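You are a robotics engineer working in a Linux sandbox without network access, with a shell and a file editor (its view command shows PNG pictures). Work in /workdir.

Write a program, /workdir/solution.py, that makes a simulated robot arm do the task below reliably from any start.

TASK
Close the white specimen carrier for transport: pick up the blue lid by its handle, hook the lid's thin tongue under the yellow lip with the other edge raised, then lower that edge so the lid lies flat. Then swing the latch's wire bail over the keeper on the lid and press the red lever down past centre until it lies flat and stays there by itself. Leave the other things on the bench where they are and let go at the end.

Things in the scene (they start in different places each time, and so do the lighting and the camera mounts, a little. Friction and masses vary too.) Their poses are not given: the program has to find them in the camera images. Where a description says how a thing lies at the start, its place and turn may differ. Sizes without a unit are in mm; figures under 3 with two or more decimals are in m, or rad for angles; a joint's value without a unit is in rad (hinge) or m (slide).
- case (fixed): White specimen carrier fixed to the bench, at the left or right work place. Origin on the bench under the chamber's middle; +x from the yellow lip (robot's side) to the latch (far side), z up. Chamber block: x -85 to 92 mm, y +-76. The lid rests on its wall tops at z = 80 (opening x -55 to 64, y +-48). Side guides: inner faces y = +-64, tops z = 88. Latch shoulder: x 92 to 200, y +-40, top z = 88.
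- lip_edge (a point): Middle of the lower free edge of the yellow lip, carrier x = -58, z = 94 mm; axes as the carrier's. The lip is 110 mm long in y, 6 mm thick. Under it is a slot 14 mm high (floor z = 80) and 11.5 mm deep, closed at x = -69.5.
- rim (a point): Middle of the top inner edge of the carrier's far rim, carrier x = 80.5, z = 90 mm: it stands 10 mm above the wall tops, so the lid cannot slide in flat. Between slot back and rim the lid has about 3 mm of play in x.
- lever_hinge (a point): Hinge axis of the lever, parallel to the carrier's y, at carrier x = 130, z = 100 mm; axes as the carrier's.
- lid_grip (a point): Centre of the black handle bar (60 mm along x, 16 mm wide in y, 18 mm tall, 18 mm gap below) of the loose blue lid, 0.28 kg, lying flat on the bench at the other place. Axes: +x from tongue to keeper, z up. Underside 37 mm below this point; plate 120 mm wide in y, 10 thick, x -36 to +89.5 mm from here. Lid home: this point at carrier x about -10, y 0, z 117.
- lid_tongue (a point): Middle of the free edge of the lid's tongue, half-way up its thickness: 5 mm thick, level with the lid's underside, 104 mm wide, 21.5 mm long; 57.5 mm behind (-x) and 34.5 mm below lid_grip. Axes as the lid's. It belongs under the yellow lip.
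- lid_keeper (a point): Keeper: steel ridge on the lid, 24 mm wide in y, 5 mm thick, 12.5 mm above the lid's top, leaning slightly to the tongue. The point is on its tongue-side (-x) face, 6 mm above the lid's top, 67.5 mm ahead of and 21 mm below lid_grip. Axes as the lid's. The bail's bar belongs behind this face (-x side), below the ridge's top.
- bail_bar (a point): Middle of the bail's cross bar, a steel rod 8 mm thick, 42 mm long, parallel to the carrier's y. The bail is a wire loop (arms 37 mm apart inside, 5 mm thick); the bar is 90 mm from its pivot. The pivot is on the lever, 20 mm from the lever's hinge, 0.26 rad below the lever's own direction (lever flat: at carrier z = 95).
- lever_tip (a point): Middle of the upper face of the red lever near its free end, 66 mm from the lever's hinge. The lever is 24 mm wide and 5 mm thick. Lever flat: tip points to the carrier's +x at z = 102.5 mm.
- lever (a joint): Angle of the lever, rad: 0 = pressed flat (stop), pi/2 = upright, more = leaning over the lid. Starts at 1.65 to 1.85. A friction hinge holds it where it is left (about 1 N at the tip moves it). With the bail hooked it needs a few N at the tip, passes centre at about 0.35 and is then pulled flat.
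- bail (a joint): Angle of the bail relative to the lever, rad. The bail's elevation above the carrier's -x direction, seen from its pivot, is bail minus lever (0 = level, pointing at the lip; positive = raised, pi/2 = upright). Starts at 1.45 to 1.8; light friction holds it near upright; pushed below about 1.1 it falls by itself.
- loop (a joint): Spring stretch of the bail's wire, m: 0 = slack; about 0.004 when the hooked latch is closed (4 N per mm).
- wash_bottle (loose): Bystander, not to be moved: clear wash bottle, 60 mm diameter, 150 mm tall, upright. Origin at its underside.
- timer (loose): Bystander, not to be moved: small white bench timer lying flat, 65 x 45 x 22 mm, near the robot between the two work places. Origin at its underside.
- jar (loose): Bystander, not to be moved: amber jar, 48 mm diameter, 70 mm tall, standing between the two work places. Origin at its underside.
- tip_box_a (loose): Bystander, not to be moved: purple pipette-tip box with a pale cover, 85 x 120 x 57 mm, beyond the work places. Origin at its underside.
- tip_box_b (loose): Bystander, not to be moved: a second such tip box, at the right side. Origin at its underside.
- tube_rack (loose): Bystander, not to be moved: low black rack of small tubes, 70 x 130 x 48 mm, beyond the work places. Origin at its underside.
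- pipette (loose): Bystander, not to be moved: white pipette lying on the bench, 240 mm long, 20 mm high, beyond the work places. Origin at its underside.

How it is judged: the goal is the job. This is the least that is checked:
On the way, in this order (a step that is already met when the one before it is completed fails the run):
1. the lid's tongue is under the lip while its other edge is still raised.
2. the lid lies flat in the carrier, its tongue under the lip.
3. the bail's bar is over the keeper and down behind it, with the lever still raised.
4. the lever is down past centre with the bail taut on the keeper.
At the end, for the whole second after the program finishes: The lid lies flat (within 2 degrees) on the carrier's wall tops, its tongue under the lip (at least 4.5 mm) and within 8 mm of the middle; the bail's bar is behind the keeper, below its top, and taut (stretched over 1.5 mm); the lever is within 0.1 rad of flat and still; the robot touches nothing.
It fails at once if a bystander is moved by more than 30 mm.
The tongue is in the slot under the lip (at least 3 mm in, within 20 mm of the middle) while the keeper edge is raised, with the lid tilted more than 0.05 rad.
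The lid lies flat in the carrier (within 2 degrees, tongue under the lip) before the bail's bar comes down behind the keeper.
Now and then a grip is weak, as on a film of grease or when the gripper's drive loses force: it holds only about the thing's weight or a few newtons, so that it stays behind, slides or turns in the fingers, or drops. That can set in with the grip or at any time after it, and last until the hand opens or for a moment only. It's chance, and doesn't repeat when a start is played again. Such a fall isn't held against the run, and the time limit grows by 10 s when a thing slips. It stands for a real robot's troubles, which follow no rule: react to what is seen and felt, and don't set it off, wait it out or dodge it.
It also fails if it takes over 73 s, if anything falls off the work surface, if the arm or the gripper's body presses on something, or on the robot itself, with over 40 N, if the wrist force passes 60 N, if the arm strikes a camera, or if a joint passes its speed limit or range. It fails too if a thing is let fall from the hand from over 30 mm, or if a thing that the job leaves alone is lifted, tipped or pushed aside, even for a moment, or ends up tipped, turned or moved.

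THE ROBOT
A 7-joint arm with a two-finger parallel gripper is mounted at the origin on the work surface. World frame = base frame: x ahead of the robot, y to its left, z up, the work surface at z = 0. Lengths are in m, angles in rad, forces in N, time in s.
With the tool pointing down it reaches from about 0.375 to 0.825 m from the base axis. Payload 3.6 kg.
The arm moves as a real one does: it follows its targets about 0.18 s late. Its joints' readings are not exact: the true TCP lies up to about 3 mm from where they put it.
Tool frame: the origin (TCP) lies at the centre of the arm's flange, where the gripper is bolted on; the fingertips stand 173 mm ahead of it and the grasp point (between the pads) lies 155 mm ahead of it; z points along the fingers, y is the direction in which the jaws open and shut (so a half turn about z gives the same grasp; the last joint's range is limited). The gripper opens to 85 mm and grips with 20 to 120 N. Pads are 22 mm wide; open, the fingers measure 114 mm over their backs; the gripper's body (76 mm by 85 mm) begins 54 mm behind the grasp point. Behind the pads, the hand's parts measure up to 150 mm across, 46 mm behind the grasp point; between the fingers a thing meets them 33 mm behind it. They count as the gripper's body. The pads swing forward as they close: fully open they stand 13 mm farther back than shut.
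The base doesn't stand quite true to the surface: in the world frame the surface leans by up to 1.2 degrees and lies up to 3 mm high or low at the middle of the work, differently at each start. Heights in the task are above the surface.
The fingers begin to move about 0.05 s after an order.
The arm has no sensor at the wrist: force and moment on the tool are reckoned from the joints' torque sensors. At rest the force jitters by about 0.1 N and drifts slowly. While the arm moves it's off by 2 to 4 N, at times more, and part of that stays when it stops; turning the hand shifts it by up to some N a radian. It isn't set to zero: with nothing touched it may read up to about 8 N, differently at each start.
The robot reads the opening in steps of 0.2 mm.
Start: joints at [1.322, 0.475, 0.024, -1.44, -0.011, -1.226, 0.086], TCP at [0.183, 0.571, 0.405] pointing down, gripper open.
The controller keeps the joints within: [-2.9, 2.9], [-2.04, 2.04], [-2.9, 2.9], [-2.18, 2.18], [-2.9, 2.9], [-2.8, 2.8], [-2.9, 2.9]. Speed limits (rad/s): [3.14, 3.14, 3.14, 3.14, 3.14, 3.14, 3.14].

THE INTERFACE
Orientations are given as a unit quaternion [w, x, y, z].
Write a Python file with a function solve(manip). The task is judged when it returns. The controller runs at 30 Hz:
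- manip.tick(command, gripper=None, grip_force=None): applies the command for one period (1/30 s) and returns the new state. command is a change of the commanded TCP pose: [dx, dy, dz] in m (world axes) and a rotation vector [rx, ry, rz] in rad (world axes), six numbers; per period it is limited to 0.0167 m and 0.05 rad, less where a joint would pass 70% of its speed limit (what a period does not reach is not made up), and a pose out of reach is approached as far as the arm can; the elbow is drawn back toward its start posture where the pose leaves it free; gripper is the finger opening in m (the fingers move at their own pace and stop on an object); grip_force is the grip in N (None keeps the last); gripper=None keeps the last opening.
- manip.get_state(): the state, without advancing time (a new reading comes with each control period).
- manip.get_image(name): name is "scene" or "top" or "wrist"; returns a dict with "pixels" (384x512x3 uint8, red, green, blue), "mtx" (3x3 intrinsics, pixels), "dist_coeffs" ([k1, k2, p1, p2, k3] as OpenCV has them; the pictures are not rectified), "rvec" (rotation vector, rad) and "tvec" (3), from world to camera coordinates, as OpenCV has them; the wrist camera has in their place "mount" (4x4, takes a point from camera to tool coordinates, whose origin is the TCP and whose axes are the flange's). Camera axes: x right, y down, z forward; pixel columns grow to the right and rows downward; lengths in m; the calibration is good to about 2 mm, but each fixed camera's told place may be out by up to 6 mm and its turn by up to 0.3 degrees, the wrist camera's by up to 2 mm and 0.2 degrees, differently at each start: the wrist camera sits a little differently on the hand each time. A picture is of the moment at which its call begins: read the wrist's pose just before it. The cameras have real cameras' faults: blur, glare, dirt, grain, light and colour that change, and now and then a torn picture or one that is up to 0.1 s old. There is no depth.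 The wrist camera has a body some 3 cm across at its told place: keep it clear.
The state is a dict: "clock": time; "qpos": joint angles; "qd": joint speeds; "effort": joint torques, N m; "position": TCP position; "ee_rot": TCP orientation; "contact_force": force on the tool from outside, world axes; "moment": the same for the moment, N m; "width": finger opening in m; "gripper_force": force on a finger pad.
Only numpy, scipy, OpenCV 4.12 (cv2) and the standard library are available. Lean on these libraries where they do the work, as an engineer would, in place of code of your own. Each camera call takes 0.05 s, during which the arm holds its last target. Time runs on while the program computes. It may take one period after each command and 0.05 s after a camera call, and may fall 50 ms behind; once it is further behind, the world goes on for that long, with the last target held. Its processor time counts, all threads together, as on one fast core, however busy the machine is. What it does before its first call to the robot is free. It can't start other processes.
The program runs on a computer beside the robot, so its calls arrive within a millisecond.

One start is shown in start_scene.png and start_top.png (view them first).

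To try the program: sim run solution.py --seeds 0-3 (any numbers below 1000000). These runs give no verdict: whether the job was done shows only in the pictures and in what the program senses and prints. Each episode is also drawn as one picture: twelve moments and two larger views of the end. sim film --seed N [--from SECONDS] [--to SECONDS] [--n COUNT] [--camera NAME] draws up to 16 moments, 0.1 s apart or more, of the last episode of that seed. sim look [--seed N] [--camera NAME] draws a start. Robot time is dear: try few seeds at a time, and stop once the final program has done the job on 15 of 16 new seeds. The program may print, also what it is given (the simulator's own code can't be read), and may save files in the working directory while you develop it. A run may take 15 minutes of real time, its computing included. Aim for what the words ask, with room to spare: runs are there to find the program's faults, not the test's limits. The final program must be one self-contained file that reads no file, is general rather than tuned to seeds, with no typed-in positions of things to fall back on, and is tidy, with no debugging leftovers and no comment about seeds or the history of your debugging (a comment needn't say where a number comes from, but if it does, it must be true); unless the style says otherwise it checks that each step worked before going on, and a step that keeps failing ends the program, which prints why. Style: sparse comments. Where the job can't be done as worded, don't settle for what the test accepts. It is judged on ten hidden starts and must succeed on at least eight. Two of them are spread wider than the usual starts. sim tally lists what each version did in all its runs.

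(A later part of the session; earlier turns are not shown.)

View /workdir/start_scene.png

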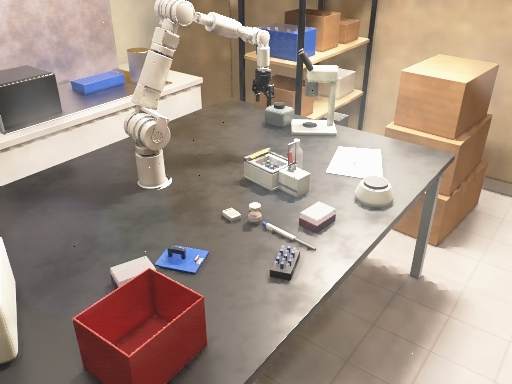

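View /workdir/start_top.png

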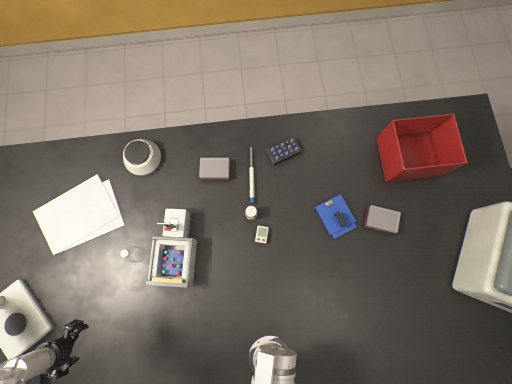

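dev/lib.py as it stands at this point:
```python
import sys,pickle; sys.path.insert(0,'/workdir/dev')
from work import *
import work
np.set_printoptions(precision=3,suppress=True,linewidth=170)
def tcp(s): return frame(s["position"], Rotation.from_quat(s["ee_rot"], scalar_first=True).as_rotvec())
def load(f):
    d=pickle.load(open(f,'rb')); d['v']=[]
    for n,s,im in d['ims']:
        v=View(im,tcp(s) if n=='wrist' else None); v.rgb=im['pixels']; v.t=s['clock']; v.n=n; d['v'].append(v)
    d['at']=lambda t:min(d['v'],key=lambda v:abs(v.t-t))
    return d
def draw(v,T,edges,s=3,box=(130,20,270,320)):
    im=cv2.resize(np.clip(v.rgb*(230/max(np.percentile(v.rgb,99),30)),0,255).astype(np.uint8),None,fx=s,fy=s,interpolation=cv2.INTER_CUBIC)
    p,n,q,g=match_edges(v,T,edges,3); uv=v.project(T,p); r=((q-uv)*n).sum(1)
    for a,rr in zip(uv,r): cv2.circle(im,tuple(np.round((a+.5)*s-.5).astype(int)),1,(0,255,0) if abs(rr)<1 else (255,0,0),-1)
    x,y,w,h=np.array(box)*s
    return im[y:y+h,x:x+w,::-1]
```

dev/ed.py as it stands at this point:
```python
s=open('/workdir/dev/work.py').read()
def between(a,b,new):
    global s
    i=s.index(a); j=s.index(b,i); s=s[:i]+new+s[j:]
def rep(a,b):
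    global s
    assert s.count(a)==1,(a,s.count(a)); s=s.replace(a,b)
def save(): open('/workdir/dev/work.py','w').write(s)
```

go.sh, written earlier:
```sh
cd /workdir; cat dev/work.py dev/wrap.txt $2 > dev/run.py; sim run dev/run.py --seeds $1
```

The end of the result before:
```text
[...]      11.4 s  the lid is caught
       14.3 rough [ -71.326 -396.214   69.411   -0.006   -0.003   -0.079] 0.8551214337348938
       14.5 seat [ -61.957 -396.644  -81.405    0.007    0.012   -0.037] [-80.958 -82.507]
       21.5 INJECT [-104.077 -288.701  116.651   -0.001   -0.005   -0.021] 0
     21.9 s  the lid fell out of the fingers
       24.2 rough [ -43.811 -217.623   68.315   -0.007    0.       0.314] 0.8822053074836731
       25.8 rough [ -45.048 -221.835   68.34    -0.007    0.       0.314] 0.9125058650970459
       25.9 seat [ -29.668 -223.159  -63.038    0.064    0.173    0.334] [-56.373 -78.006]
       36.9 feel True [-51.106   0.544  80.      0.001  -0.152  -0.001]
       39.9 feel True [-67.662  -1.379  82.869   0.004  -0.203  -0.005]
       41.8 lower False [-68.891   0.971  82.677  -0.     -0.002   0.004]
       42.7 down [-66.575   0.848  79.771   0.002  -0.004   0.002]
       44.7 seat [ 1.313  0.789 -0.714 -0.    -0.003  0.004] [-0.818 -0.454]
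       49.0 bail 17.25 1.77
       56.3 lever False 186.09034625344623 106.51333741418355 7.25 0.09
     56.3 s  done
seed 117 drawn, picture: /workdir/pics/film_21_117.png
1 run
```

```bash
cd /workdir/dev; cat > z.py <<'E'
from lib import *
def tr(f,a,b,k=2):
    d=load(f); C=d['C']; print(f)
    for s,g in d['log'][::k]:
        if a<s['clock']<b: 
            A=inv(FROM_GRASP); print(round(s['clock'],2),describe(inv(C)@g@A)[:3].round(1),describe(inv(C)@tcp(s)@A).round(2),(s['contact_force']@C[:3,:3]).round(1),round(s['width']*1e3,1),round(s['gripper_force'],1))
    return d
tr('../data/r_214287732.pkl',8.2,10); tr('../data/r_214338557.pkl',9.7,11.5); e=tr('../data/r_214247641.pkl',20.6,21.3)
E
python3 z.py
```

```text
../data/r_214287732.pkl
8.22 [-36.2 220.7  37.7] [-36.43 220.19  38.35  -0.01  -0.01   0.16] [-1.6 -3.1  1.3] 50.0 0.0
8.29 [-36.2 220.7  37.7] [-36.4  220.23  38.08  -0.01  -0.01   0.16] [-2.1 -3.4  1. ] 50.0 0.0
8.36 [-36.2 220.7  37.7] [-36.4  220.26  37.95  -0.01  -0.01   0.16] [-2.6 -3.2  0.3] 50.0 0.0
8.43 [-36.2 220.7  37.7] [-36.41 220.3   37.88  -0.01  -0.01   0.16] [-3.1 -2.8  0.2] 50.0 0.0
8.49 [-36.2 220.7  37.7] [-36.42 220.33  37.83  -0.01  -0.01   0.16] [-3.1 -2.7  0.5] 48.6 0.0
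8.56 [-36.2 220.7  37.7] [-36.45 220.36  37.79  -0.01  -0.01   0.16] [-3.6 -2.9  0.2] 39.2 0.0
8.62 [-36.2 220.7  37.7] [-36.47 220.39  37.76  -0.01  -0.01   0.16] [-3.9 -2.8 -0.2] 29.2 0.0
8.69 [-36.2 220.7  37.7] [-36.49 220.42  37.73  -0.01  -0.01   0.16] [-3.7 -2.7  0.3] 19.2 0.0
8.76 [-36.2 220.7  37.7] [-36.41 220.41  37.97  -0.01  -0.01   0.16] [-3.7 -4.2  6.2] 14.4 90.3
8.82 [-36.2 220.7  37.7] [-36.41 220.39  37.96  -0.01  -0.01   0.16] [-3.9 -1.1 12.3] 14.4 91.3
8.94 [-36.2 220.7  37.7] [-36.41 220.4   37.96  -0.01  -0.01   0.16] [-3.9 -1.8 12.5] 14.4 91.3
9.06 [-36.2 220.7  37.9] [-36.41 220.41  37.95  -0.01  -0.01   0.16] [-3.4 -2.  13.1] 14.4 91.4
9.12 [-36.2 220.7  39. ] [-36.41 220.4   37.95  -0.01  -0.01   0.16] [-3.9 -1.9 13.2] 14.4 91.5
9.19 [-36.2 220.7  39.7] [-36.41 220.4   37.95  -0.01  -0.01   0.16] [-3.8 -1.8 13.3] 14.4 91.5
9.26 [-36.2 220.7  39.7] [-36.41 220.41  37.95  -0.01  -0.01   0.16] [-3.5 -1.9 13.2] 14.4 91.5
9.32 [-36.2 220.7  39.7] [-36.41 220.41  37.95  -0.01  -0.01   0.16] [-3.7 -1.6 13.4] 14.4 91.5
9.39 [-36.2 220.7  39.7] [-36.41 220.41  37.95  -0.01  -0.01   0.16] [-3.3 -1.6 13.7] 14.4 91.5
9.46 [-36.2 220.7  39.7] [-36.42 220.4   37.95  -0.01  -0.01   0.16] [-3.3 -1.3 13.7] 14.4 91.5
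9.53 [-36.2 220.7  39.7] [-36.42 220.4   37.95  -0.01  -0.01   0.16] [-3.  -1.4 13.5] 14.4 91.5
9.59 [-36.2 220.7  40.3] [-36.42 220.4   37.94  -0.01  -0.01   0.16] [-2.5 -1.4 13.5] 14.4 91.5
9.66 [-36.2 220.7  41.9] [-36.43 220.4   37.97  -0.01  -0.01   0.16] [-1.1 -1.5  9.1] 14.4 91.1
9.72 [-36.2 220.7  44.7] [-37.43 220.29  38.03  -0.01  -0.01   0.16] [-3.2  0.2  0.2] 14.4 89.6
9.79 [-36.2 220.7  48. ] [-38.61 220.16  39.04  -0.01  -0.     0.15] [-3.8 -1.  -2.9] 14.4 89.3
9.86 [-38.6 220.2  39. ] [-39.48 219.82  41.41  -0.01  -0.     0.16] [-4.8 -2.6 -2.5] 14.4 89.3
9.93 [-38.6 220.2  39. ] [-39.69 219.83  41.51  -0.01  -0.     0.16] [-5.1 -1.4 -5. ] 14.4 89.3
9.99 [-38.6 220.2  39. ] [-39.47 219.9   41.59  -0.01  -0.     0.15] [-4.4 -0.9 -3.8] 14.4 89.3
../data/r_214338557.pkl
9.76 [ -57.1 -399.3   35. ] [ -57.27 -399.87   35.98   -0.      0.     -0.04] [-4.5 -0.6 -1.3] 50.0 0.0
9.82 [ -57.1 -399.3   35. ] [ -57.23 -399.83   35.58   -0.     -0.     -0.04] [-5.2 -0.5 -0.6] 50.0 0.0
9.89 [ -57.1 -399.3   35. ] [ -57.19 -399.78   35.39   -0.     -0.     -0.04] [-5.4 -0.5 -1.1] 50.0 0.0
9.96 [ -57.1 -399.3   35. ] [ -57.18 -399.72   35.29   -0.     -0.     -0.04] [-6.1 -0.6 -1.6] 50.0 0.0
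10.03 [ -57.1 -399.3   35. ] [ -57.17 -399.64   35.22   -0.     -0.     -0.04] [-6.1 -0.6 -1.9] 50.0 0.0
10.09 [ -57.1 -399.3   35. ] [ -57.17 -399.57   35.16    0.     -0.     -0.04] [-6.3 -0.6 -1.5] 44.1 0.0
10.16 [ -57.1 -399.3   35. ] [ -57.2  -399.58   35.12    0.     -0.     -0.04] [-5.9 -1.  -1.3] 34.2 0.0
10.22 [ -57.1 -399.3   35. ] [ -57.24 -399.63   35.1    -0.     -0.     -0.04] [-6.1 -1.  -1.1] 24.2 0.0
10.29 [ -57.1 -399.3   35. ] [ -57.26 -399.76   35.3    -0.      0.     -0.04] [-4.6 -1.5  4.5] 15.0 70.5
10.36 [ -57.1 -399.3   35. ] [ -57.22 -399.79   35.29   -0.      0.     -0.04] [-5.3 -0.8  7. ] 14.6 91.3
10.43 [ -57.1 -399.3   35. ] [ -57.22 -399.79   35.29   -0.      0.     -0.03] [-5.7 -0.9  9.2] 14.6 91.3
10.59 [ -57.1 -399.3   35. ] [ -57.22 -399.78   35.28   -0.      0.     -0.03] [-6.1 -0.6  9.9] 14.6 91.4
10.66 [ -57.1 -399.3   35.7] [ -57.22 -399.78   35.28   -0.      0.     -0.03] [-5.6 -1.  10. ] 14.6 91.5
10.72 [ -57.1 -399.3   36.9] [ -57.23 -399.78   35.28   -0.      0.     -0.03] [-5.6 -0.9 10.2] 14.6 91.6
10.79 [ -57.1 -399.3   37. ] [ -57.23 -399.79   35.28   -0.      0.     -0.03] [-5.7 -0.6 10.1] 14.6 91.6
10.86 [ -57.1 -399.3   37. ] [ -57.23 -399.78   35.28   -0.      0.     -0.03] [-5.5 -0.8 10.3] 14.6 91.6
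10.93 [ -57.1 -399.3   37. ] [ -57.23 -399.78   35.28   -0.      0.     -0.03] [-5.4 -0.9 10.4] 14.6 91.7
10.99 [ -57.1 -399.3   37. ] [ -57.23 -399.78   35.27   -0.      0.     -0.03] [-5.3 -0.9 10.9] 14.6 91.7
11.06 [ -57.1 -399.3   37. ] [ -57.24 -399.78   35.27   -0.      0.     -0.03] [-5.3 -0.6 11.4] 14.6 91.8
11.12 [ -57.1 -399.3   37.2] [ -57.23 -399.78   35.29   -0.      0.     -0.03] [-5.4 -1.   8.8] 14.6 91.5
11.19 [ -57.1 -399.3   38.2] [ -57.22 -399.78   35.31   -0.      0.     -0.03] [-5.6 -1.4  5.4] 14.6 91.2
11.26 [ -57.1 -399.2   40.5] [ -57.49 -399.63   35.37   -0.      0.     -0.04] [-4.8 -0.4 -1.4] 14.6 89.8
11.32 [ -57.1 -399.2   43.7] [ -58.3  -399.19   36.25    0.      0.     -0.04] [-5.4 -0.2 -6.4] 14.6 89.4
11.39 [ -58.3 -399.2   36.2] [ -58.88 -399.04   38.39    0.      0.01   -0.04] [-4.9 -1.8 -4.5] 14.6 89.4
11.46 [ -58.3 -399.2   36.2] [ -59.09 -398.98   38.51    0.      0.01   -0.04] [-4.3 -1.2 -6. ] 14.6 89.4
../data/r_214247641.pkl
20.65 [  -1.3 -126.6   76.6] [  -1.71 -124.03   80.83   -0.24    0.02   -0.03] [-0.7 -1.5  0.3] 32.0 0.0
20.72 [  -1.4 -127.1   74.6] [  -1.98 -123.82   78.86   -0.24    0.02   -0.03] [-0.2 -1.4 -0.2] 32.0 0.0
20.78 [  -1.4 -127.5   72.7] [  -1.94 -124.7    76.94   -0.24    0.02   -0.03] [ 1.  -1.8 -1.1] 32.0 0.0
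20.85 [  -1.5 -128.    70.8] [  -1.84 -125.52   74.98   -0.24    0.02   -0.03] [ 2.  -1.8 -1.5] 32.0 0.0
20.92 [  -1.5 -128.4   68.8] [  -1.36 -126.15   73.43   -0.23    0.02   -0.02] [-2.6  2.6 12.1] 32.0 3.7
20.98 [  -1.6 -128.9   66.9] [  -1.44 -126.26   73.27   -0.24    0.02   -0.02] [-8.1  5.5 33.7] 32.0 5.2
21.05 [  -1.5 -126.2   73.4] [  -1.38 -126.26   73.24   -0.24    0.02   -0.02] [-9.8  5.8 37.4] 32.0 5.5
21.12 [  -1.5 -126.2   73.4] [  -1.2  -126.3    73.28   -0.24    0.02   -0.02] [-5.1  5.4 29.9] 32.0 5.1
21.18 [  -1.5 -126.2   73.4] [  -1.06 -126.35   73.33   -0.24    0.02   -0.02] [-3.   5.3 29.8] 32.0 4.7
21.25 [  -1.5 -126.2   73.5] [  -1.02 -126.34   73.34   -0.24    0.02   -0.02] [-2.6  4.8 28.6] 32.0 4.7
```

```bash
cd /workdir/dev; python3 - <<'E'
from ed import *
between('    def pick','    def tongue_goal','''    def is_cramped(self, lid):
        """Whether the lid lies so close beside the carrier that the knuckles barely clear its wall."""
        x, y, z = self.in_carrier(lid)[:3]
        return z < FLOOR_Z and abs(y) < 170 and -180 < x < 290

    def aim(self, lid):
        """The lid pose to line the hand up with, never leaning over the carrier's wall."""
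        local = inv(self.carrier) @ lid
        lean, side = local[1, 2], local[1, 3]
        if self.is_cramped(lid) and lean * side < 0:
            return displaced(lid, np.r_[0, 0, 0, self.carrier[:3, 0] * np.arcsin(lean)])
        return lid

    def pick(self, lid):
        arm = self.arm
        self.opening, height, speed = (JAW_NARROW, 13, 0.02) if self.is_cramped(lid) else (JAW_OPEN, 0, 0.05)
        arm.grip(self.opening, wait=False)
        if arm.move(self.aim(lid) @ at(GRIP_X - 20, 0, 75 + 2 * height) @ FROM_GRASP, speed=0.2, guard=HARD_FORCE):
            raise StepFailed("the hand met something above the lid")
        arm.settle(1.5)
        lid = self.measure(lambda view: fit_edges(view, lid, LID_EDGES), 2, StepFailed("lost sight of the lid"))
        grip = at(GRIP_X, 0, height) @ FROM_GRASP
        grasp = self.aim(lid) @ grip
        arm.move(grasp @ at(z=-50), grasp @ at(z=-28), speed=0.15, blend=0.3)
        if arm.move(grasp, speed=speed, blend=0.3, guard=BUMP_FORCE):
            raise StepFailed("the hand met something on the way to the handle")
        arm.settle()
        arm.grip(0)
        if not 0.011 < arm.state["width"] < 0.021:
            raise StepFailed("the fingers did not close on the handle")
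        arm.holding, self.rest = True, grasp
        self.held = self.first_held = inv(grip)

    def lift(self):
        """Raise the lid to carrying height; until it leaves its place, a weak grip sends it back down."""
        arm = self.arm
        arm.least_grip = 0.85 * GRIP_FORCE
        self.back_out()
        # The closing pads have pressed the lid down, so letting up reads as a load too.
        if arm.move(at(z=20) @ arm.goal, speed=0.05, blend=0.25, guard=HARD_FORCE):
            raise StepFailed("the lid is caught")
        self.check_hold()
        self.first_held = self.held
        tongue = self.tongue_goal()
        self.move_tongue(at_height(upright(tongue), max(tongue[2, 3], (HOVER_Z + 6) * MM)), speed=0.22, blend=0.3)
        arm.least_grip = 0

''')
between('    def measure_hold','''        shift = describe(inv(self.first''','''    def check_hold(self):
        """Measure the lid in the hand anew; small shifts are taken into account, large ones are a slip."""
        def fit(view):
            pose, quality = fit_edges(view, view.tcp @ self.held, HELD_LID_EDGES, hold_tilt=(1e7, 0))
            return inv(view.tcp) @ pose, quality

        self.held = self.measure(fit, 0.8, Slipped("the lid is not where it was gripped"), least_quality=0.78)
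''')
rep("TOUCH_FORCE, BUMP_FORCE = 6, 14","TOUCH_FORCE, BUMP_FORCE, HARD_FORCE = 6, 14, 28")
between('''            self.move_tongue(frame((x * MM''','    def carry','''            tilted = frame(np.array([x, y, z + 2]) * MM, (0, 0, yaw)) @ at(pitch=-TILT)
            self.move_tongue(tilted, at(depth) @ tilted, speed=0.025, spin=0.2, blend=0.25, guard=HARD_FORCE)

''')
rep("guard=25)","guard=HARD_FORCE)")
save()
E
sed -i "s/'hold','spot')/'hold','spot','rough','lower','down')/" wrap.txt
cd ..; for p in "100 220" "121 30"; do set -- $p; (cat dev/fault.txt; echo "YDROP=$2") > dev/f2.txt; bash dev/go.sh $1 dev/f2.txt; done; bash dev/go.sh 7-10
```

```text
seed 100: ran (52.25 s, 0.45 s of it while the program computed)
  peaks (forces smoothed over 0.04 s; joint_speed as a share of its limit): {'wrist_N': 14.46, 'joint_speed': 0.47}
  printed:
    /workdir/data/r_214430885.pkl
       5.7 seat [  83.722 -368.355  -77.139    0.007    0.009    0.512] [-76.801 -77.973]
       12.8 INJECT [ -48.35  -212.963  117.449   -0.003   -0.002    0.132] 0
     13.2 s  the lid fell out of the fingers
       17.1 seat [  -6.933 -132.164  -67.01    -0.209    0.016   -0.022] [-65.856 -67.814]
       22.6 fit [-14.559   5.262 179.699   3.142  -0.005   0.004] 0.6964285714285714
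       22.7 fit [-14.361   5.185 179.615   3.142  -0.011   0.004] 0.6964285714285714
       22.7 fit [-14.453   5.972 176.508   3.142  -0.008   0.002] 0.6964285714285714
       22.8 fit [-14.53    5.66  177.676   3.142  -0.005   0.004] 0.6964285714285714
       22.9 fit [-14.113   4.689 181.478   3.142  -0.021   0.004] 0.6964285714285714
     22.9 s  the lid is not where it was gripped
       26.6 seat [  -6.697 -131.433  -66.699   -0.208    0.019   -0.025] [-65.444 -67.767]
       32.1 fit [-14.174   5.65  174.549   3.142  -0.01    0.006] 0.6785714285714286
     32.2 s  the lid has slipped in the fingers
       36.0 seat [  -6.229 -129.775  -66.543   -0.197    0.028   -0.027] [-65.017 -68.49 ]
     41.5 s  the lid has slipped in the fingers
       45.1 fit [444.704  92.857  77.654  -0.035  -0.087  -0.168] 0.7087378640776699
       45.3 fit [444.504  92.914  77.727  -0.035  -0.092  -0.167] 0.6990291262135923
       45.3 seat [  -9.587 -129.035  -38.455   -0.034   -0.091    0.015] [-41.611 -30.161]
       46.6 fit [444.246  93.531  69.307  -0.087  -0.059  -0.164] 0.7378640776699029
       46.6 fit [444.27   93.576  69.944  -0.083  -0.056  -0.165] 0.7281553398058253
     50.0 s  the fingers did not close on the handle
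     51.0 s  stopped: the lid could not be seated
seed 100 drawn, picture: /workdir/pics/film_22_100.png
1 run
seed 121: ran (47.93 s, 0.2 s of it while the program computed)
  peaks (forces smoothed over 0.04 s; joint_speed as a share of its limit): {'wrist_N': 13.82, 'joint_speed': 0.29}
  printed:
    /workdir/data/r_214479158.pkl
       6.2 seat [  42.168 -396.232  -76.815    0.012    0.011   -0.122] [-76.405 -77.82 ]
       13.7 INJECT [-60.68  -25.313 113.981   0.     -0.138   0.005] 0
     14.1 s  the lid fell out of the fingers
       16.9 seat [ 8.032  0.102  4.642  0.009 -0.076  0.019] [ 1.998 11.49 ]
       27.1 feel True [-51.055   0.055  79.962   0.001  -0.155  -0.001]
       30.2 feel True [-68.16   -0.225  82.587   0.004  -0.206  -0.006]
       34.8 seat [-0.392  0.217 -0.138  0.     0.004  0.004] [ 0.016 -0.52 ]
       39.0 bail 14.5 1.68
       46.6 lever False 186.38504128798965 104.4564863838679 7.0 0.09
     46.6 s  done
seed 121 drawn, picture: /workdir/pics/film_23_121.png
1 run
seed 7: ran (38.2 s, 0.22 s of it while the program computed)
  peaks (forces smoothed over 0.04 s; joint_speed as a share of its limit): {'wrist_N': 10.3, 'joint_speed': 0.29}
  printed:
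    /workdir/data/r_214523874.pkl
       6.3 seat [-81.073 395.208 -74.245   0.013   0.007   0.366] [-73.99 -74.87]
       17.5 feel True [-51.287  -0.449  78.942  -0.     -0.152  -0.005]
       20.6 feel True [-69.267  -1.055  81.657  -0.     -0.205  -0.002]
       25.1 seat [-1.66  -0.567 -1.118 -0.    -0.008  0.008] [-1.39  -0.441]
       29.4 bail 16.25 1.7999999999999998
       36.9 lever False 186.1974839338214 105.4680397112709 7.25 0.18
     36.8 s  done
seed 8: ran (38.61 s, 0.16 s of it while the program computed)
  peaks (forces smoothed over 0.04 s; joint_speed as a share of its limit): {'wrist_N': 15.32, 'joint_speed': 0.29}
  printed:
    /workdir/data/r_214523892.pkl
       6.2 seat [ -39.702 -492.248  -75.911    0.002    0.017   -0.215] [-75.292 -77.436]
       17.1 feel True [-50.18    0.345  81.266   0.003  -0.154  -0.001]
       20.4 feel True [-67.849  -1.232  83.33    0.005  -0.21   -0.007]
       25.3 seat [-0.247  1.199 -0.535  0.     0.003  0.001] [-0.432 -0.788]
       29.5 bail 15.25 1.74
       37.3 lever False 186.67791369229369 104.00227160047393 6.25 0.03
     37.3 s  done
seed 9: ran (37.18 s, 0.23 s of it while the program computed)
  peaks (forces smoothed over 0.04 s; joint_speed as a share of its limit): {'wrist_N': 9.75, 'joint_speed': 0.28}
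  printed:
    /workdir/data/r_214523851.pkl
       5.6 seat [ -7.244 232.171 -79.664   0.003   0.027   0.223] [-78.673 -82.092]
       15.9 feel True [-51.03   -0.005  79.839  -0.     -0.155  -0.002]
       18.9 feel True [-69.263   0.847  82.732  -0.001  -0.199  -0.001]
       23.7 seat [-0.402 -1.904  0.005 -0.     0.006 -0.001] [ 0.21  -0.503]
       27.9 bail 15.25 1.68
       35.8 lever False 186.37897149397952 103.0247296828872 6.5 0.06
     35.8 s  done
seed 10: ran (37.56 s, 0.17 s of it while the program computed)
  peaks (forces smoothed over 0.04 s; joint_speed as a share of its limit): {'wrist_N': 13.76, 'joint_speed': 0.46}
  printed:
    /workdir/data/r_214523851.pkl
       5.7 seat [ -28.238 -286.294  -76.658    0.015    0.014    0.414] [-76.132 -77.945]
       16.3 feel True [-50.946   0.209  81.848   0.     -0.152  -0.003]
       19.3 feel True [-67.634  -0.658  84.212   0.004  -0.21   -0.005]
       24.2 seat [ 0.91   0.593  0.863  0.     0.028 -0.   ] [ 1.879 -1.626]
       28.4 bail 17.25 1.77
       36.3 lever False 186.59094829174148 104.52107009505336 6.25 0.09
     36.2 s  done
seed 7 drawn, picture: /workdir/pics/film_27_7.png
seed 8 drawn, picture: /workdir/pics/film_27_8.png
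seed 9 drawn, picture: /workdir/pics/film_27_9.png
seed 10 drawn, picture: /workdir/pics/film_27_10.png
4 run
```

```bash
cd /workdir/dev; cat > z.py <<'E'
from lib import *
def tr(f,a,b,k=3):
    d=load(f); C=d['C']; print(f)
    for s,g in d['log'][::k]:
        if a<s['clock']<b: 
            A=inv(FROM_GRASP); print(round(s['clock'],2),describe(inv(C)@g@A)[:3].round(1),describe(inv(C)@tcp(s)@A).round(2),(s['contact_force']@C[:3,:3]).round(1),round(s['width']*1e3,1),round(s['gripper_force'],1))
    return d
d=tr('../data/r_214430885.pkl',20.9,23.2)
g=[d['at'](t).rgb for t in (18.5,22.6,32.1,41.4,45.1,46.6)]
cv2.imwrite('../pics/z0.png',np.vstack([np.hstack(g[:3]),np.hstack(g[3:])])[...,::-1])
E
python3 z.py
```

View /workdir/pics/z0.png

```text
../data/r_214430885.pkl
20.93 [  -2.1 -133.6   64.2] [  -1.96 -134.12   65.8    -0.      0.01   -0.02] [-0.1 -1.2 -1.9] 32.0 0.0
21.02 [  -2.1 -133.6   64.1] [  -1.98 -134.11   64.74   -0.      0.01   -0.02] [-0.2 -0.3 -1.8] 32.0 0.0
21.12 [  -2.1 -133.6   64.1] [  -1.96 -134.1    64.31   -0.      0.01   -0.02] [ 0.1 -1.  -2. ] 32.0 0.0
21.23 [  -2.1 -133.6   64.1] [  -1.94 -134.09   64.17   -0.      0.01   -0.02] [ 0.1 -1.2 -2. ] 32.0 0.0
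21.32 [  -2.1 -133.6   64.1] [  -1.94 -134.08   64.12   -0.      0.01   -0.02] [ 0.1 -0.9 -2.1] 32.0 0.0
21.43 [  -2.1 -133.6   64.1] [  -1.95 -134.07   64.1    -0.      0.01   -0.02] [-0.1 -0.6 -2.5] 26.2 0.0
21.52 [  -2.1 -133.6   64.1] [  -1.53 -134.29   64.52   -0.      0.     -0.02] [ 0.7  1.6 11.8] 14.8 85.8
21.62 [  -2.1 -133.6   64.1] [  -1.7  -134.23   64.39   -0.      0.     -0.02] [ 0.1  1.8 11.8] 14.8 86.4
21.73 [  -2.1 -133.6   64.2] [  -1.68 -134.24   64.4    -0.      0.     -0.02] [ 0.3  1.8 12. ] 14.8 86.4
21.82 [  -2.1 -133.6   65.3] [  -1.69 -134.24   64.4    -0.      0.     -0.02] [ 0.6  1.8 11.6] 14.8 86.3
21.93 [  -2.1 -133.6   69.2] [  -1.69 -134.23   64.4    -0.      0.     -0.02] [ 0.6  2.  11.4] 14.8 86.3
22.02 [  -2.1 -133.6   74.1] [  -2.87 -134.79   65.61   -0.      0.01   -0.02] [ 4.2 -0.1  1.8] 14.6 84.3
22.12 [  -2.1 -133.6   79.1] [  -5.89 -135.42   68.43   -0.      0.02   -0.02] [ 1.1 -0.8 -4.1] 14.4 83.5
22.23 [  -2.1 -133.6   82.9] [  -5.04 -135.1    74.03   -0.      0.01   -0.02] [-1.7 -1.3 -4.8] 14.4 83.5
22.32 [  -2.1 -133.6   84.1] [  -3.38 -134.44   79.08   -0.      0.01   -0.02] [ 0.5 -0.7 -3.8] 14.4 83.5
22.43 [  -2.1 -133.6   84.1] [  -2.82 -134.22   81.89   -0.      0.01   -0.02] [ 0.9 -1.4 -4. ] 14.4 83.5
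22.52 [  -2.1 -133.6   84.1] [  -2.58 -134.09   83.07   -0.      0.01   -0.02] [ 1.  -2.6 -4.4] 14.4 83.5
22.77 [  -2.1 -133.6   84.1] [  -2.26 -133.93   83.85   -0.      0.01   -0.02] [ 0.8 -2.2 -3.2] 14.4 83.5
22.98 [  -2.1 -133.6   84.1] [  -2.14 -133.91   83.98   -0.      0.01   -0.02] [ 0.9 -2.  -2.5] 14.4 83.5
23.07 [  -2.1 -133.6   84.1] [  -2.12 -133.91   84.01   -0.      0.01   -0.02] [ 0.9 -1.5 -2.6] 14.4 83.5
23.18 [  -2.1 -133.6   84.1] [  -2.1  -133.91   84.03   -0.      0.01   -0.02] [ 0.4 -1.6 -2.3] 14.4 83.5
```

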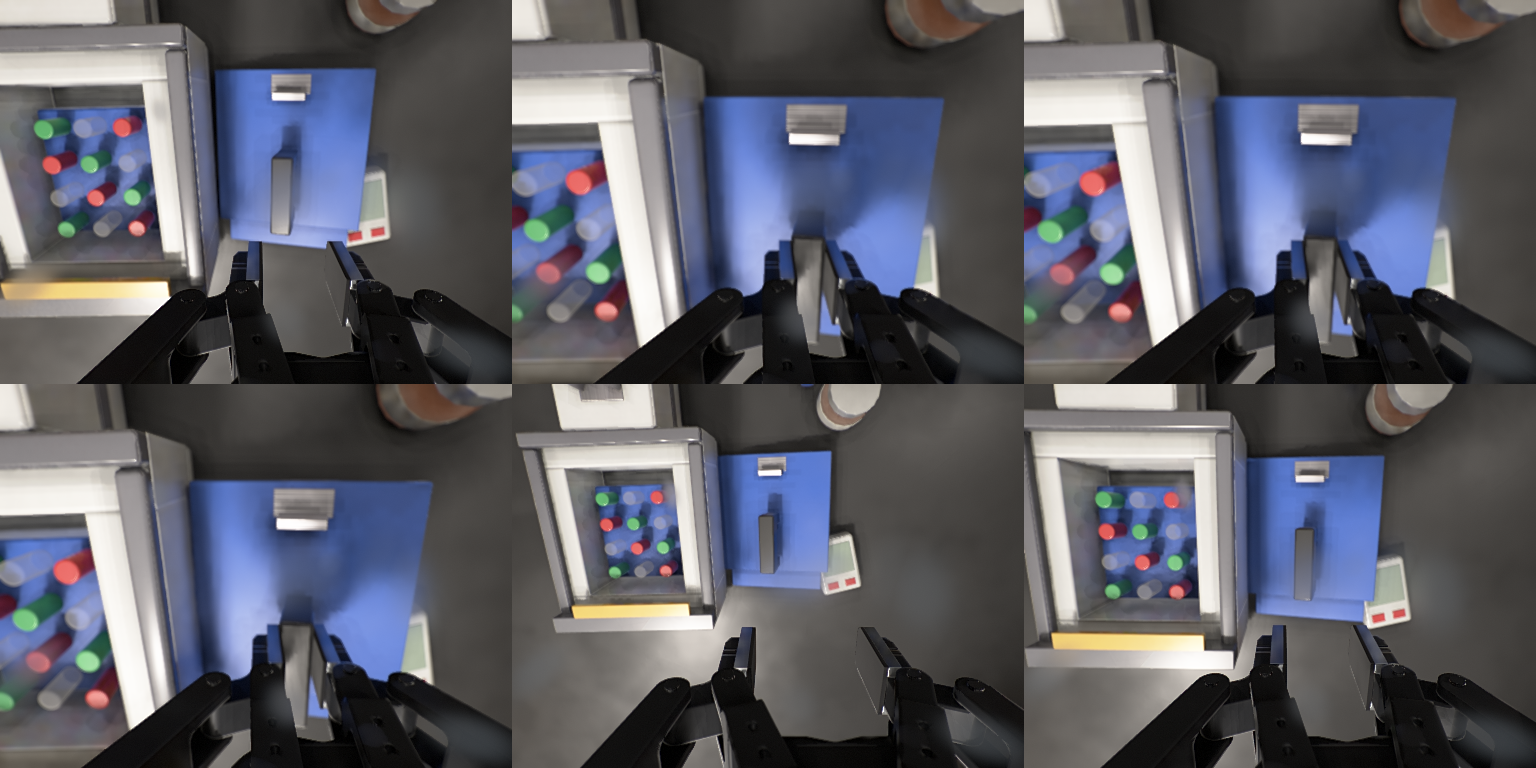

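```bash
cd /workdir/dev; cat > z.py <<'E'
from lib import *
import glob
ims=[]
SH=side_edges(39.5, 88, 98, 195, 1, "grey", -1)+cross_edge(199.5,88,35,1,"grey",-1)+corner_edges(92, 90, 46, 72, 1, "grey", 0)
for f in ['../data/r_214523874.pkl','../data/r_214523892.pkl','../data/r_214018875.pkl']:
    d=load(f); C=d['C']; v=d['v'][-1]; s=5
    im=cv2.resize(np.clip(v.rgb*(230/max(np.percentile(v.rgb,99),30)),0,255).astype(np.uint8),None,fx=s,fy=s,interpolation=cv2.INTER_CUBIC)
    def poly(T,P,c): cv2.polylines(im,[((v.project(T,np.array(P)*MM)+.5)*s-.5).round().astype(np.int32)],True,c)
    poly(C@at(130,0,100),[(20,12,2.5),(66,12,2.5),(66,-12,2.5),(20,-12,2.5)],(0,255,0))
    poly(C@at(130,0,100,-.18),[(20,12,2.5),(66,12,2.5),(66,-12,2.5),(20,-12,2.5)],(0,0,255))
    poly(C,[(92,40,88),(200,40,88),(200,-40,88),(92,-40,88)],(0,255,0))
    ims.append(im[:220*s,280*s:420*s,::-1])
cv2.imwrite('../pics/z0.png',np.hstack(ims))
E
python3 z.py
```

View /workdir/pics/z0.png

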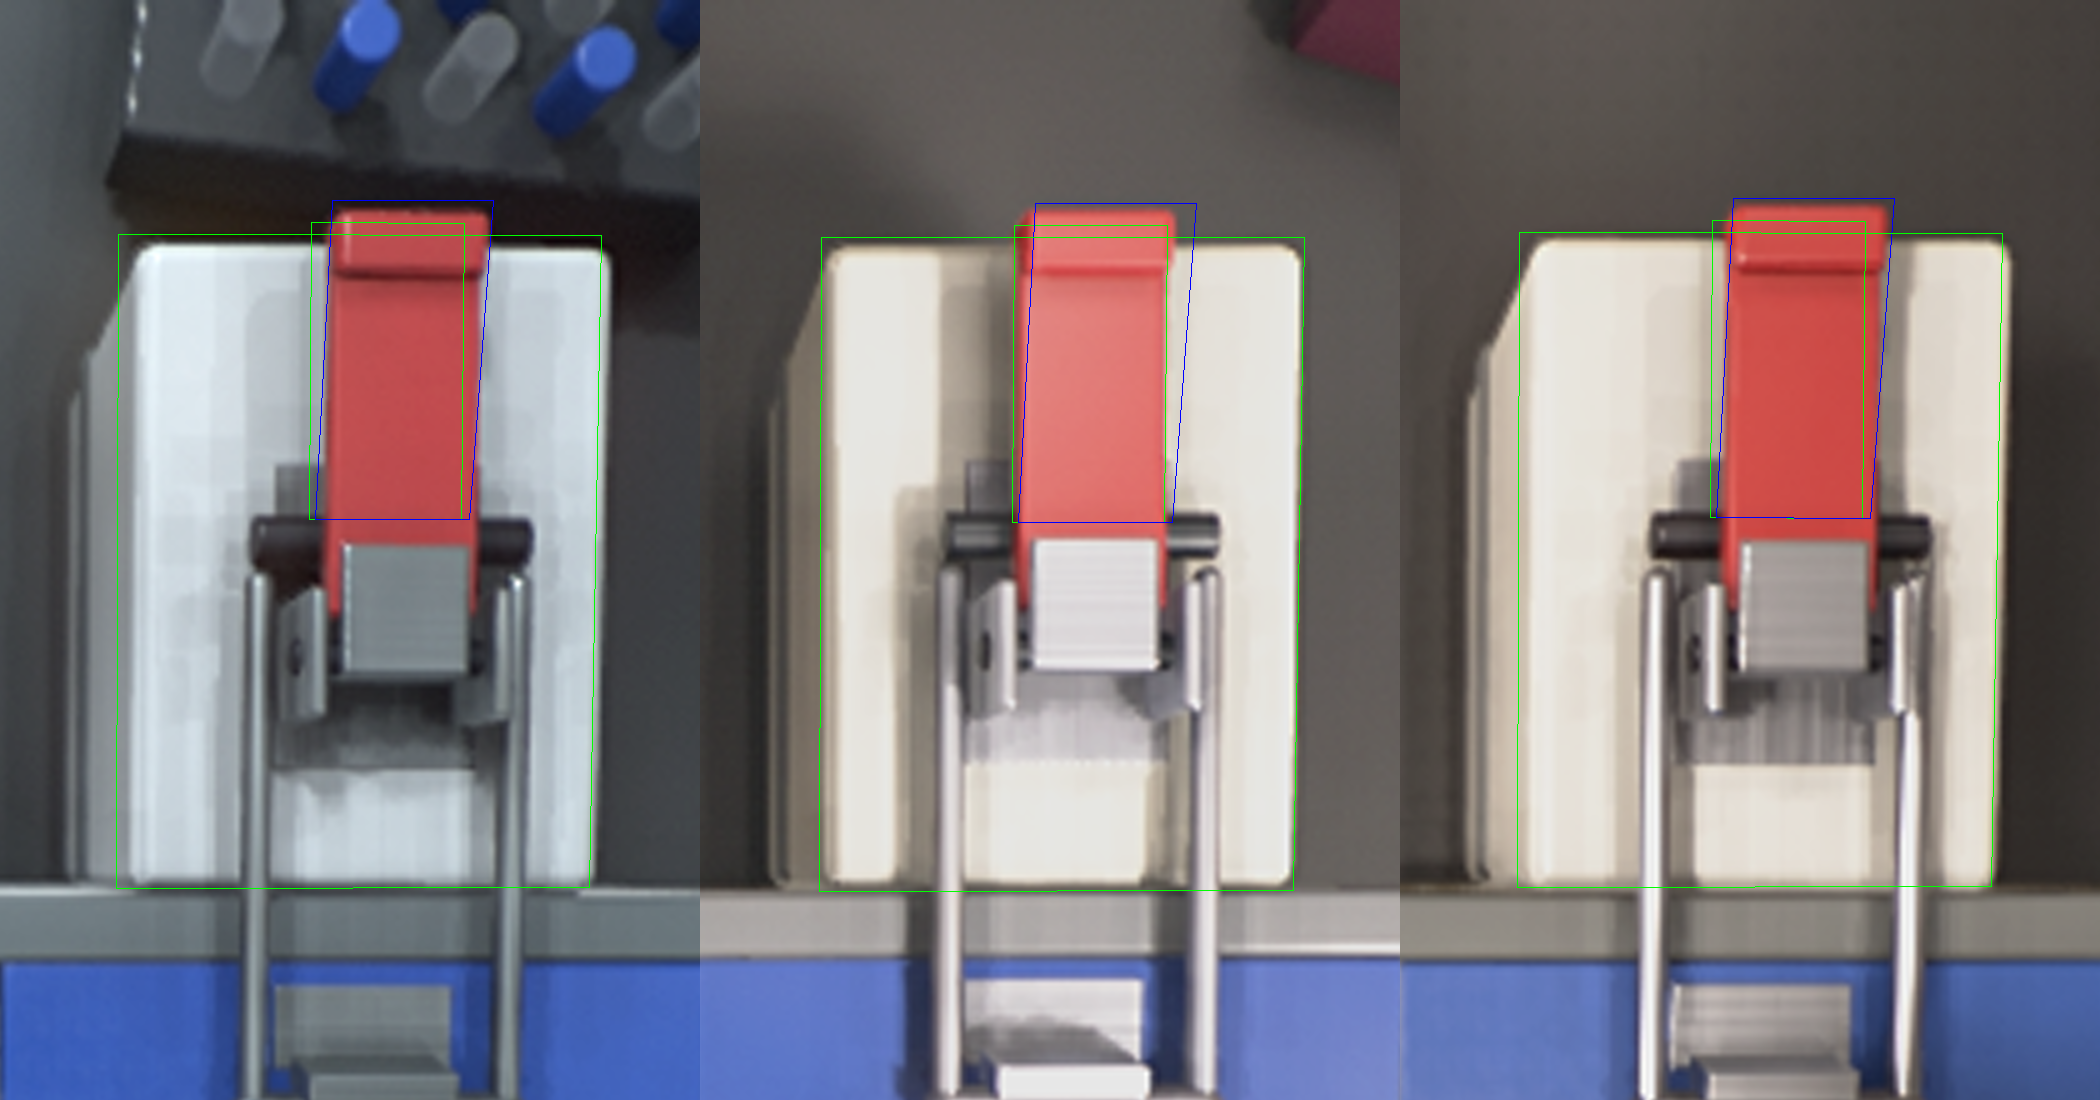

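```bash
cd /workdir/dev; cat > z.py <<'E'
from lib import *
import glob
ims=[]
def off(v,C,E,reach=10):
    o=[]
    for e in E:
        p,n,q,g=match_edges(v,C,[e],reach)
        if not len(p): o.append(np.nan); continue
        uv=v.project(C,p); k=((v.project(C,p+[0,MM,0])-uv)*n).sum(1); o.append(np.median(((q-uv)*n).sum(1)/k))
    return np.array(o).round(1)
for f in sorted(glob.glob('../data/r_*'))[4:]:
    d=load(f); C=d['C']; fe=[t for t,a in d['ev'] if a[0]=='feel']
    if not fe: continue
    th=max(t for t,a in d['ev'] if a[0]=='hold' and t<fe[0]-.5)
    SH=side_edges(39.5,88,116,134,1,"grey",-1)
    h=d['at'](th); w=d['at'](fe[0]); y=[a[2][1] for t,a in d['ev'] if a[0]=='feel'][0]
    a=off(h,C,SH); b=off(w,C,SH); 
    print(f[-13:],round(C[1,3],2),'hover',a,a.mean().round(1),'floor',b,b.mean().round(1),'guides',off(w,C,side_edges(75.5,88,20,72,1,"grey",0),7),'tongue y',round(y,1))
    if len(ims)<6: ims.append(draw(h,C,SH,2,(130,0,320,220)))
cv2.imwrite('../pics/z0.png',np.vstack([np.hstack(ims[:3]),np.hstack(ims[3:])]))
E
python3 z.py
```

View /workdir/pics/z0.png

```text
213814878.pkl 0.26 hover [-1.5 -1.8] -1.6 floor [-1.7 -1.8] -1.8 guides [-1.9 -1.5] tongue y 0.4
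213814985.pkl 0.11 hover [-1.5 -1.5] -1.5 floor [-1.6 -1.7] -1.6 guides [-2.  -1.9] tongue y -0.2
213814986.pkl -0.23 hover [-1.6 -1.9] -1.8 floor [-1.8 -1.8] -1.8 guides [-1.6 -1.5] tongue y 0.4
213815010.pkl 0.17 hover [-1.6 -1.3] -1.5 floor [-2.  -1.4] -1.7 guides [-2.1 -1.5] tongue y 0.0
214018735.pkl 0.24 hover [-1.3 -1.8] -1.6 floor [-1.5 -2. ] -1.8 guides [-3.1 -1.6] tongue y 0.6
214018747.pkl 0.07 hover [-1.2 -1.3] -1.2 floor [-1.5 -1.3] -1.4 guides [-1.4 -1.2] tongue y 0.3
214018875.pkl -0.18 hover [-1.5 -2.2] -1.8 floor [-1.8 -2.4] -2.1 guides [-1.6 -1.9] tongue y -0.5
214080463.pkl 0.27 hover [-1.3 -0.8] -1.0 floor [-1.5 -0.8] -1.2 guides [-1.3  0.7] tongue y 0.4
214126163.pkl 0.21 hover [-1.1 -1.6] -1.4 floor [-1.3 -1.7] -1.5 guides [-1.9 -1.7] tongue y -0.3
214287732.pkl -0.11 hover [-1.1 -1.7] -1.4 floor [-1.6 -2. ] -1.8 guides [-1.6 -1.1] tongue y -0.5
214338557.pkl 0.2 hover [-1.3 -1. ] -1.2 floor [-1.6 -1.2] -1.4 guides [-1.3 -0.9] tongue y 0.5
214479158.pkl 0.13 hover [-1.7 -1.7] -1.7 floor [-1.8 -2. ] -1.9 guides [-2.  -1.8] tongue y 0.1
214523851.pkl 0.08 hover [-1.9 -1.5] -1.7 floor [-2.2 -1.7] -2.0 guides [-2.3 -1.6] tongue y 0.2
214523874.pkl -0.11 hover [-2.1 -2.1] -2.1 floor [-2.4 -2.1] -2.2 guides [-1.9 -1.3] tongue y -0.4
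214523892.pkl 0.25 hover [-0.9 -1. ] -1.0 floor [-1.1 -1. ] -1.0 guides [-1.4 -1. ] tongue y 0.3
```

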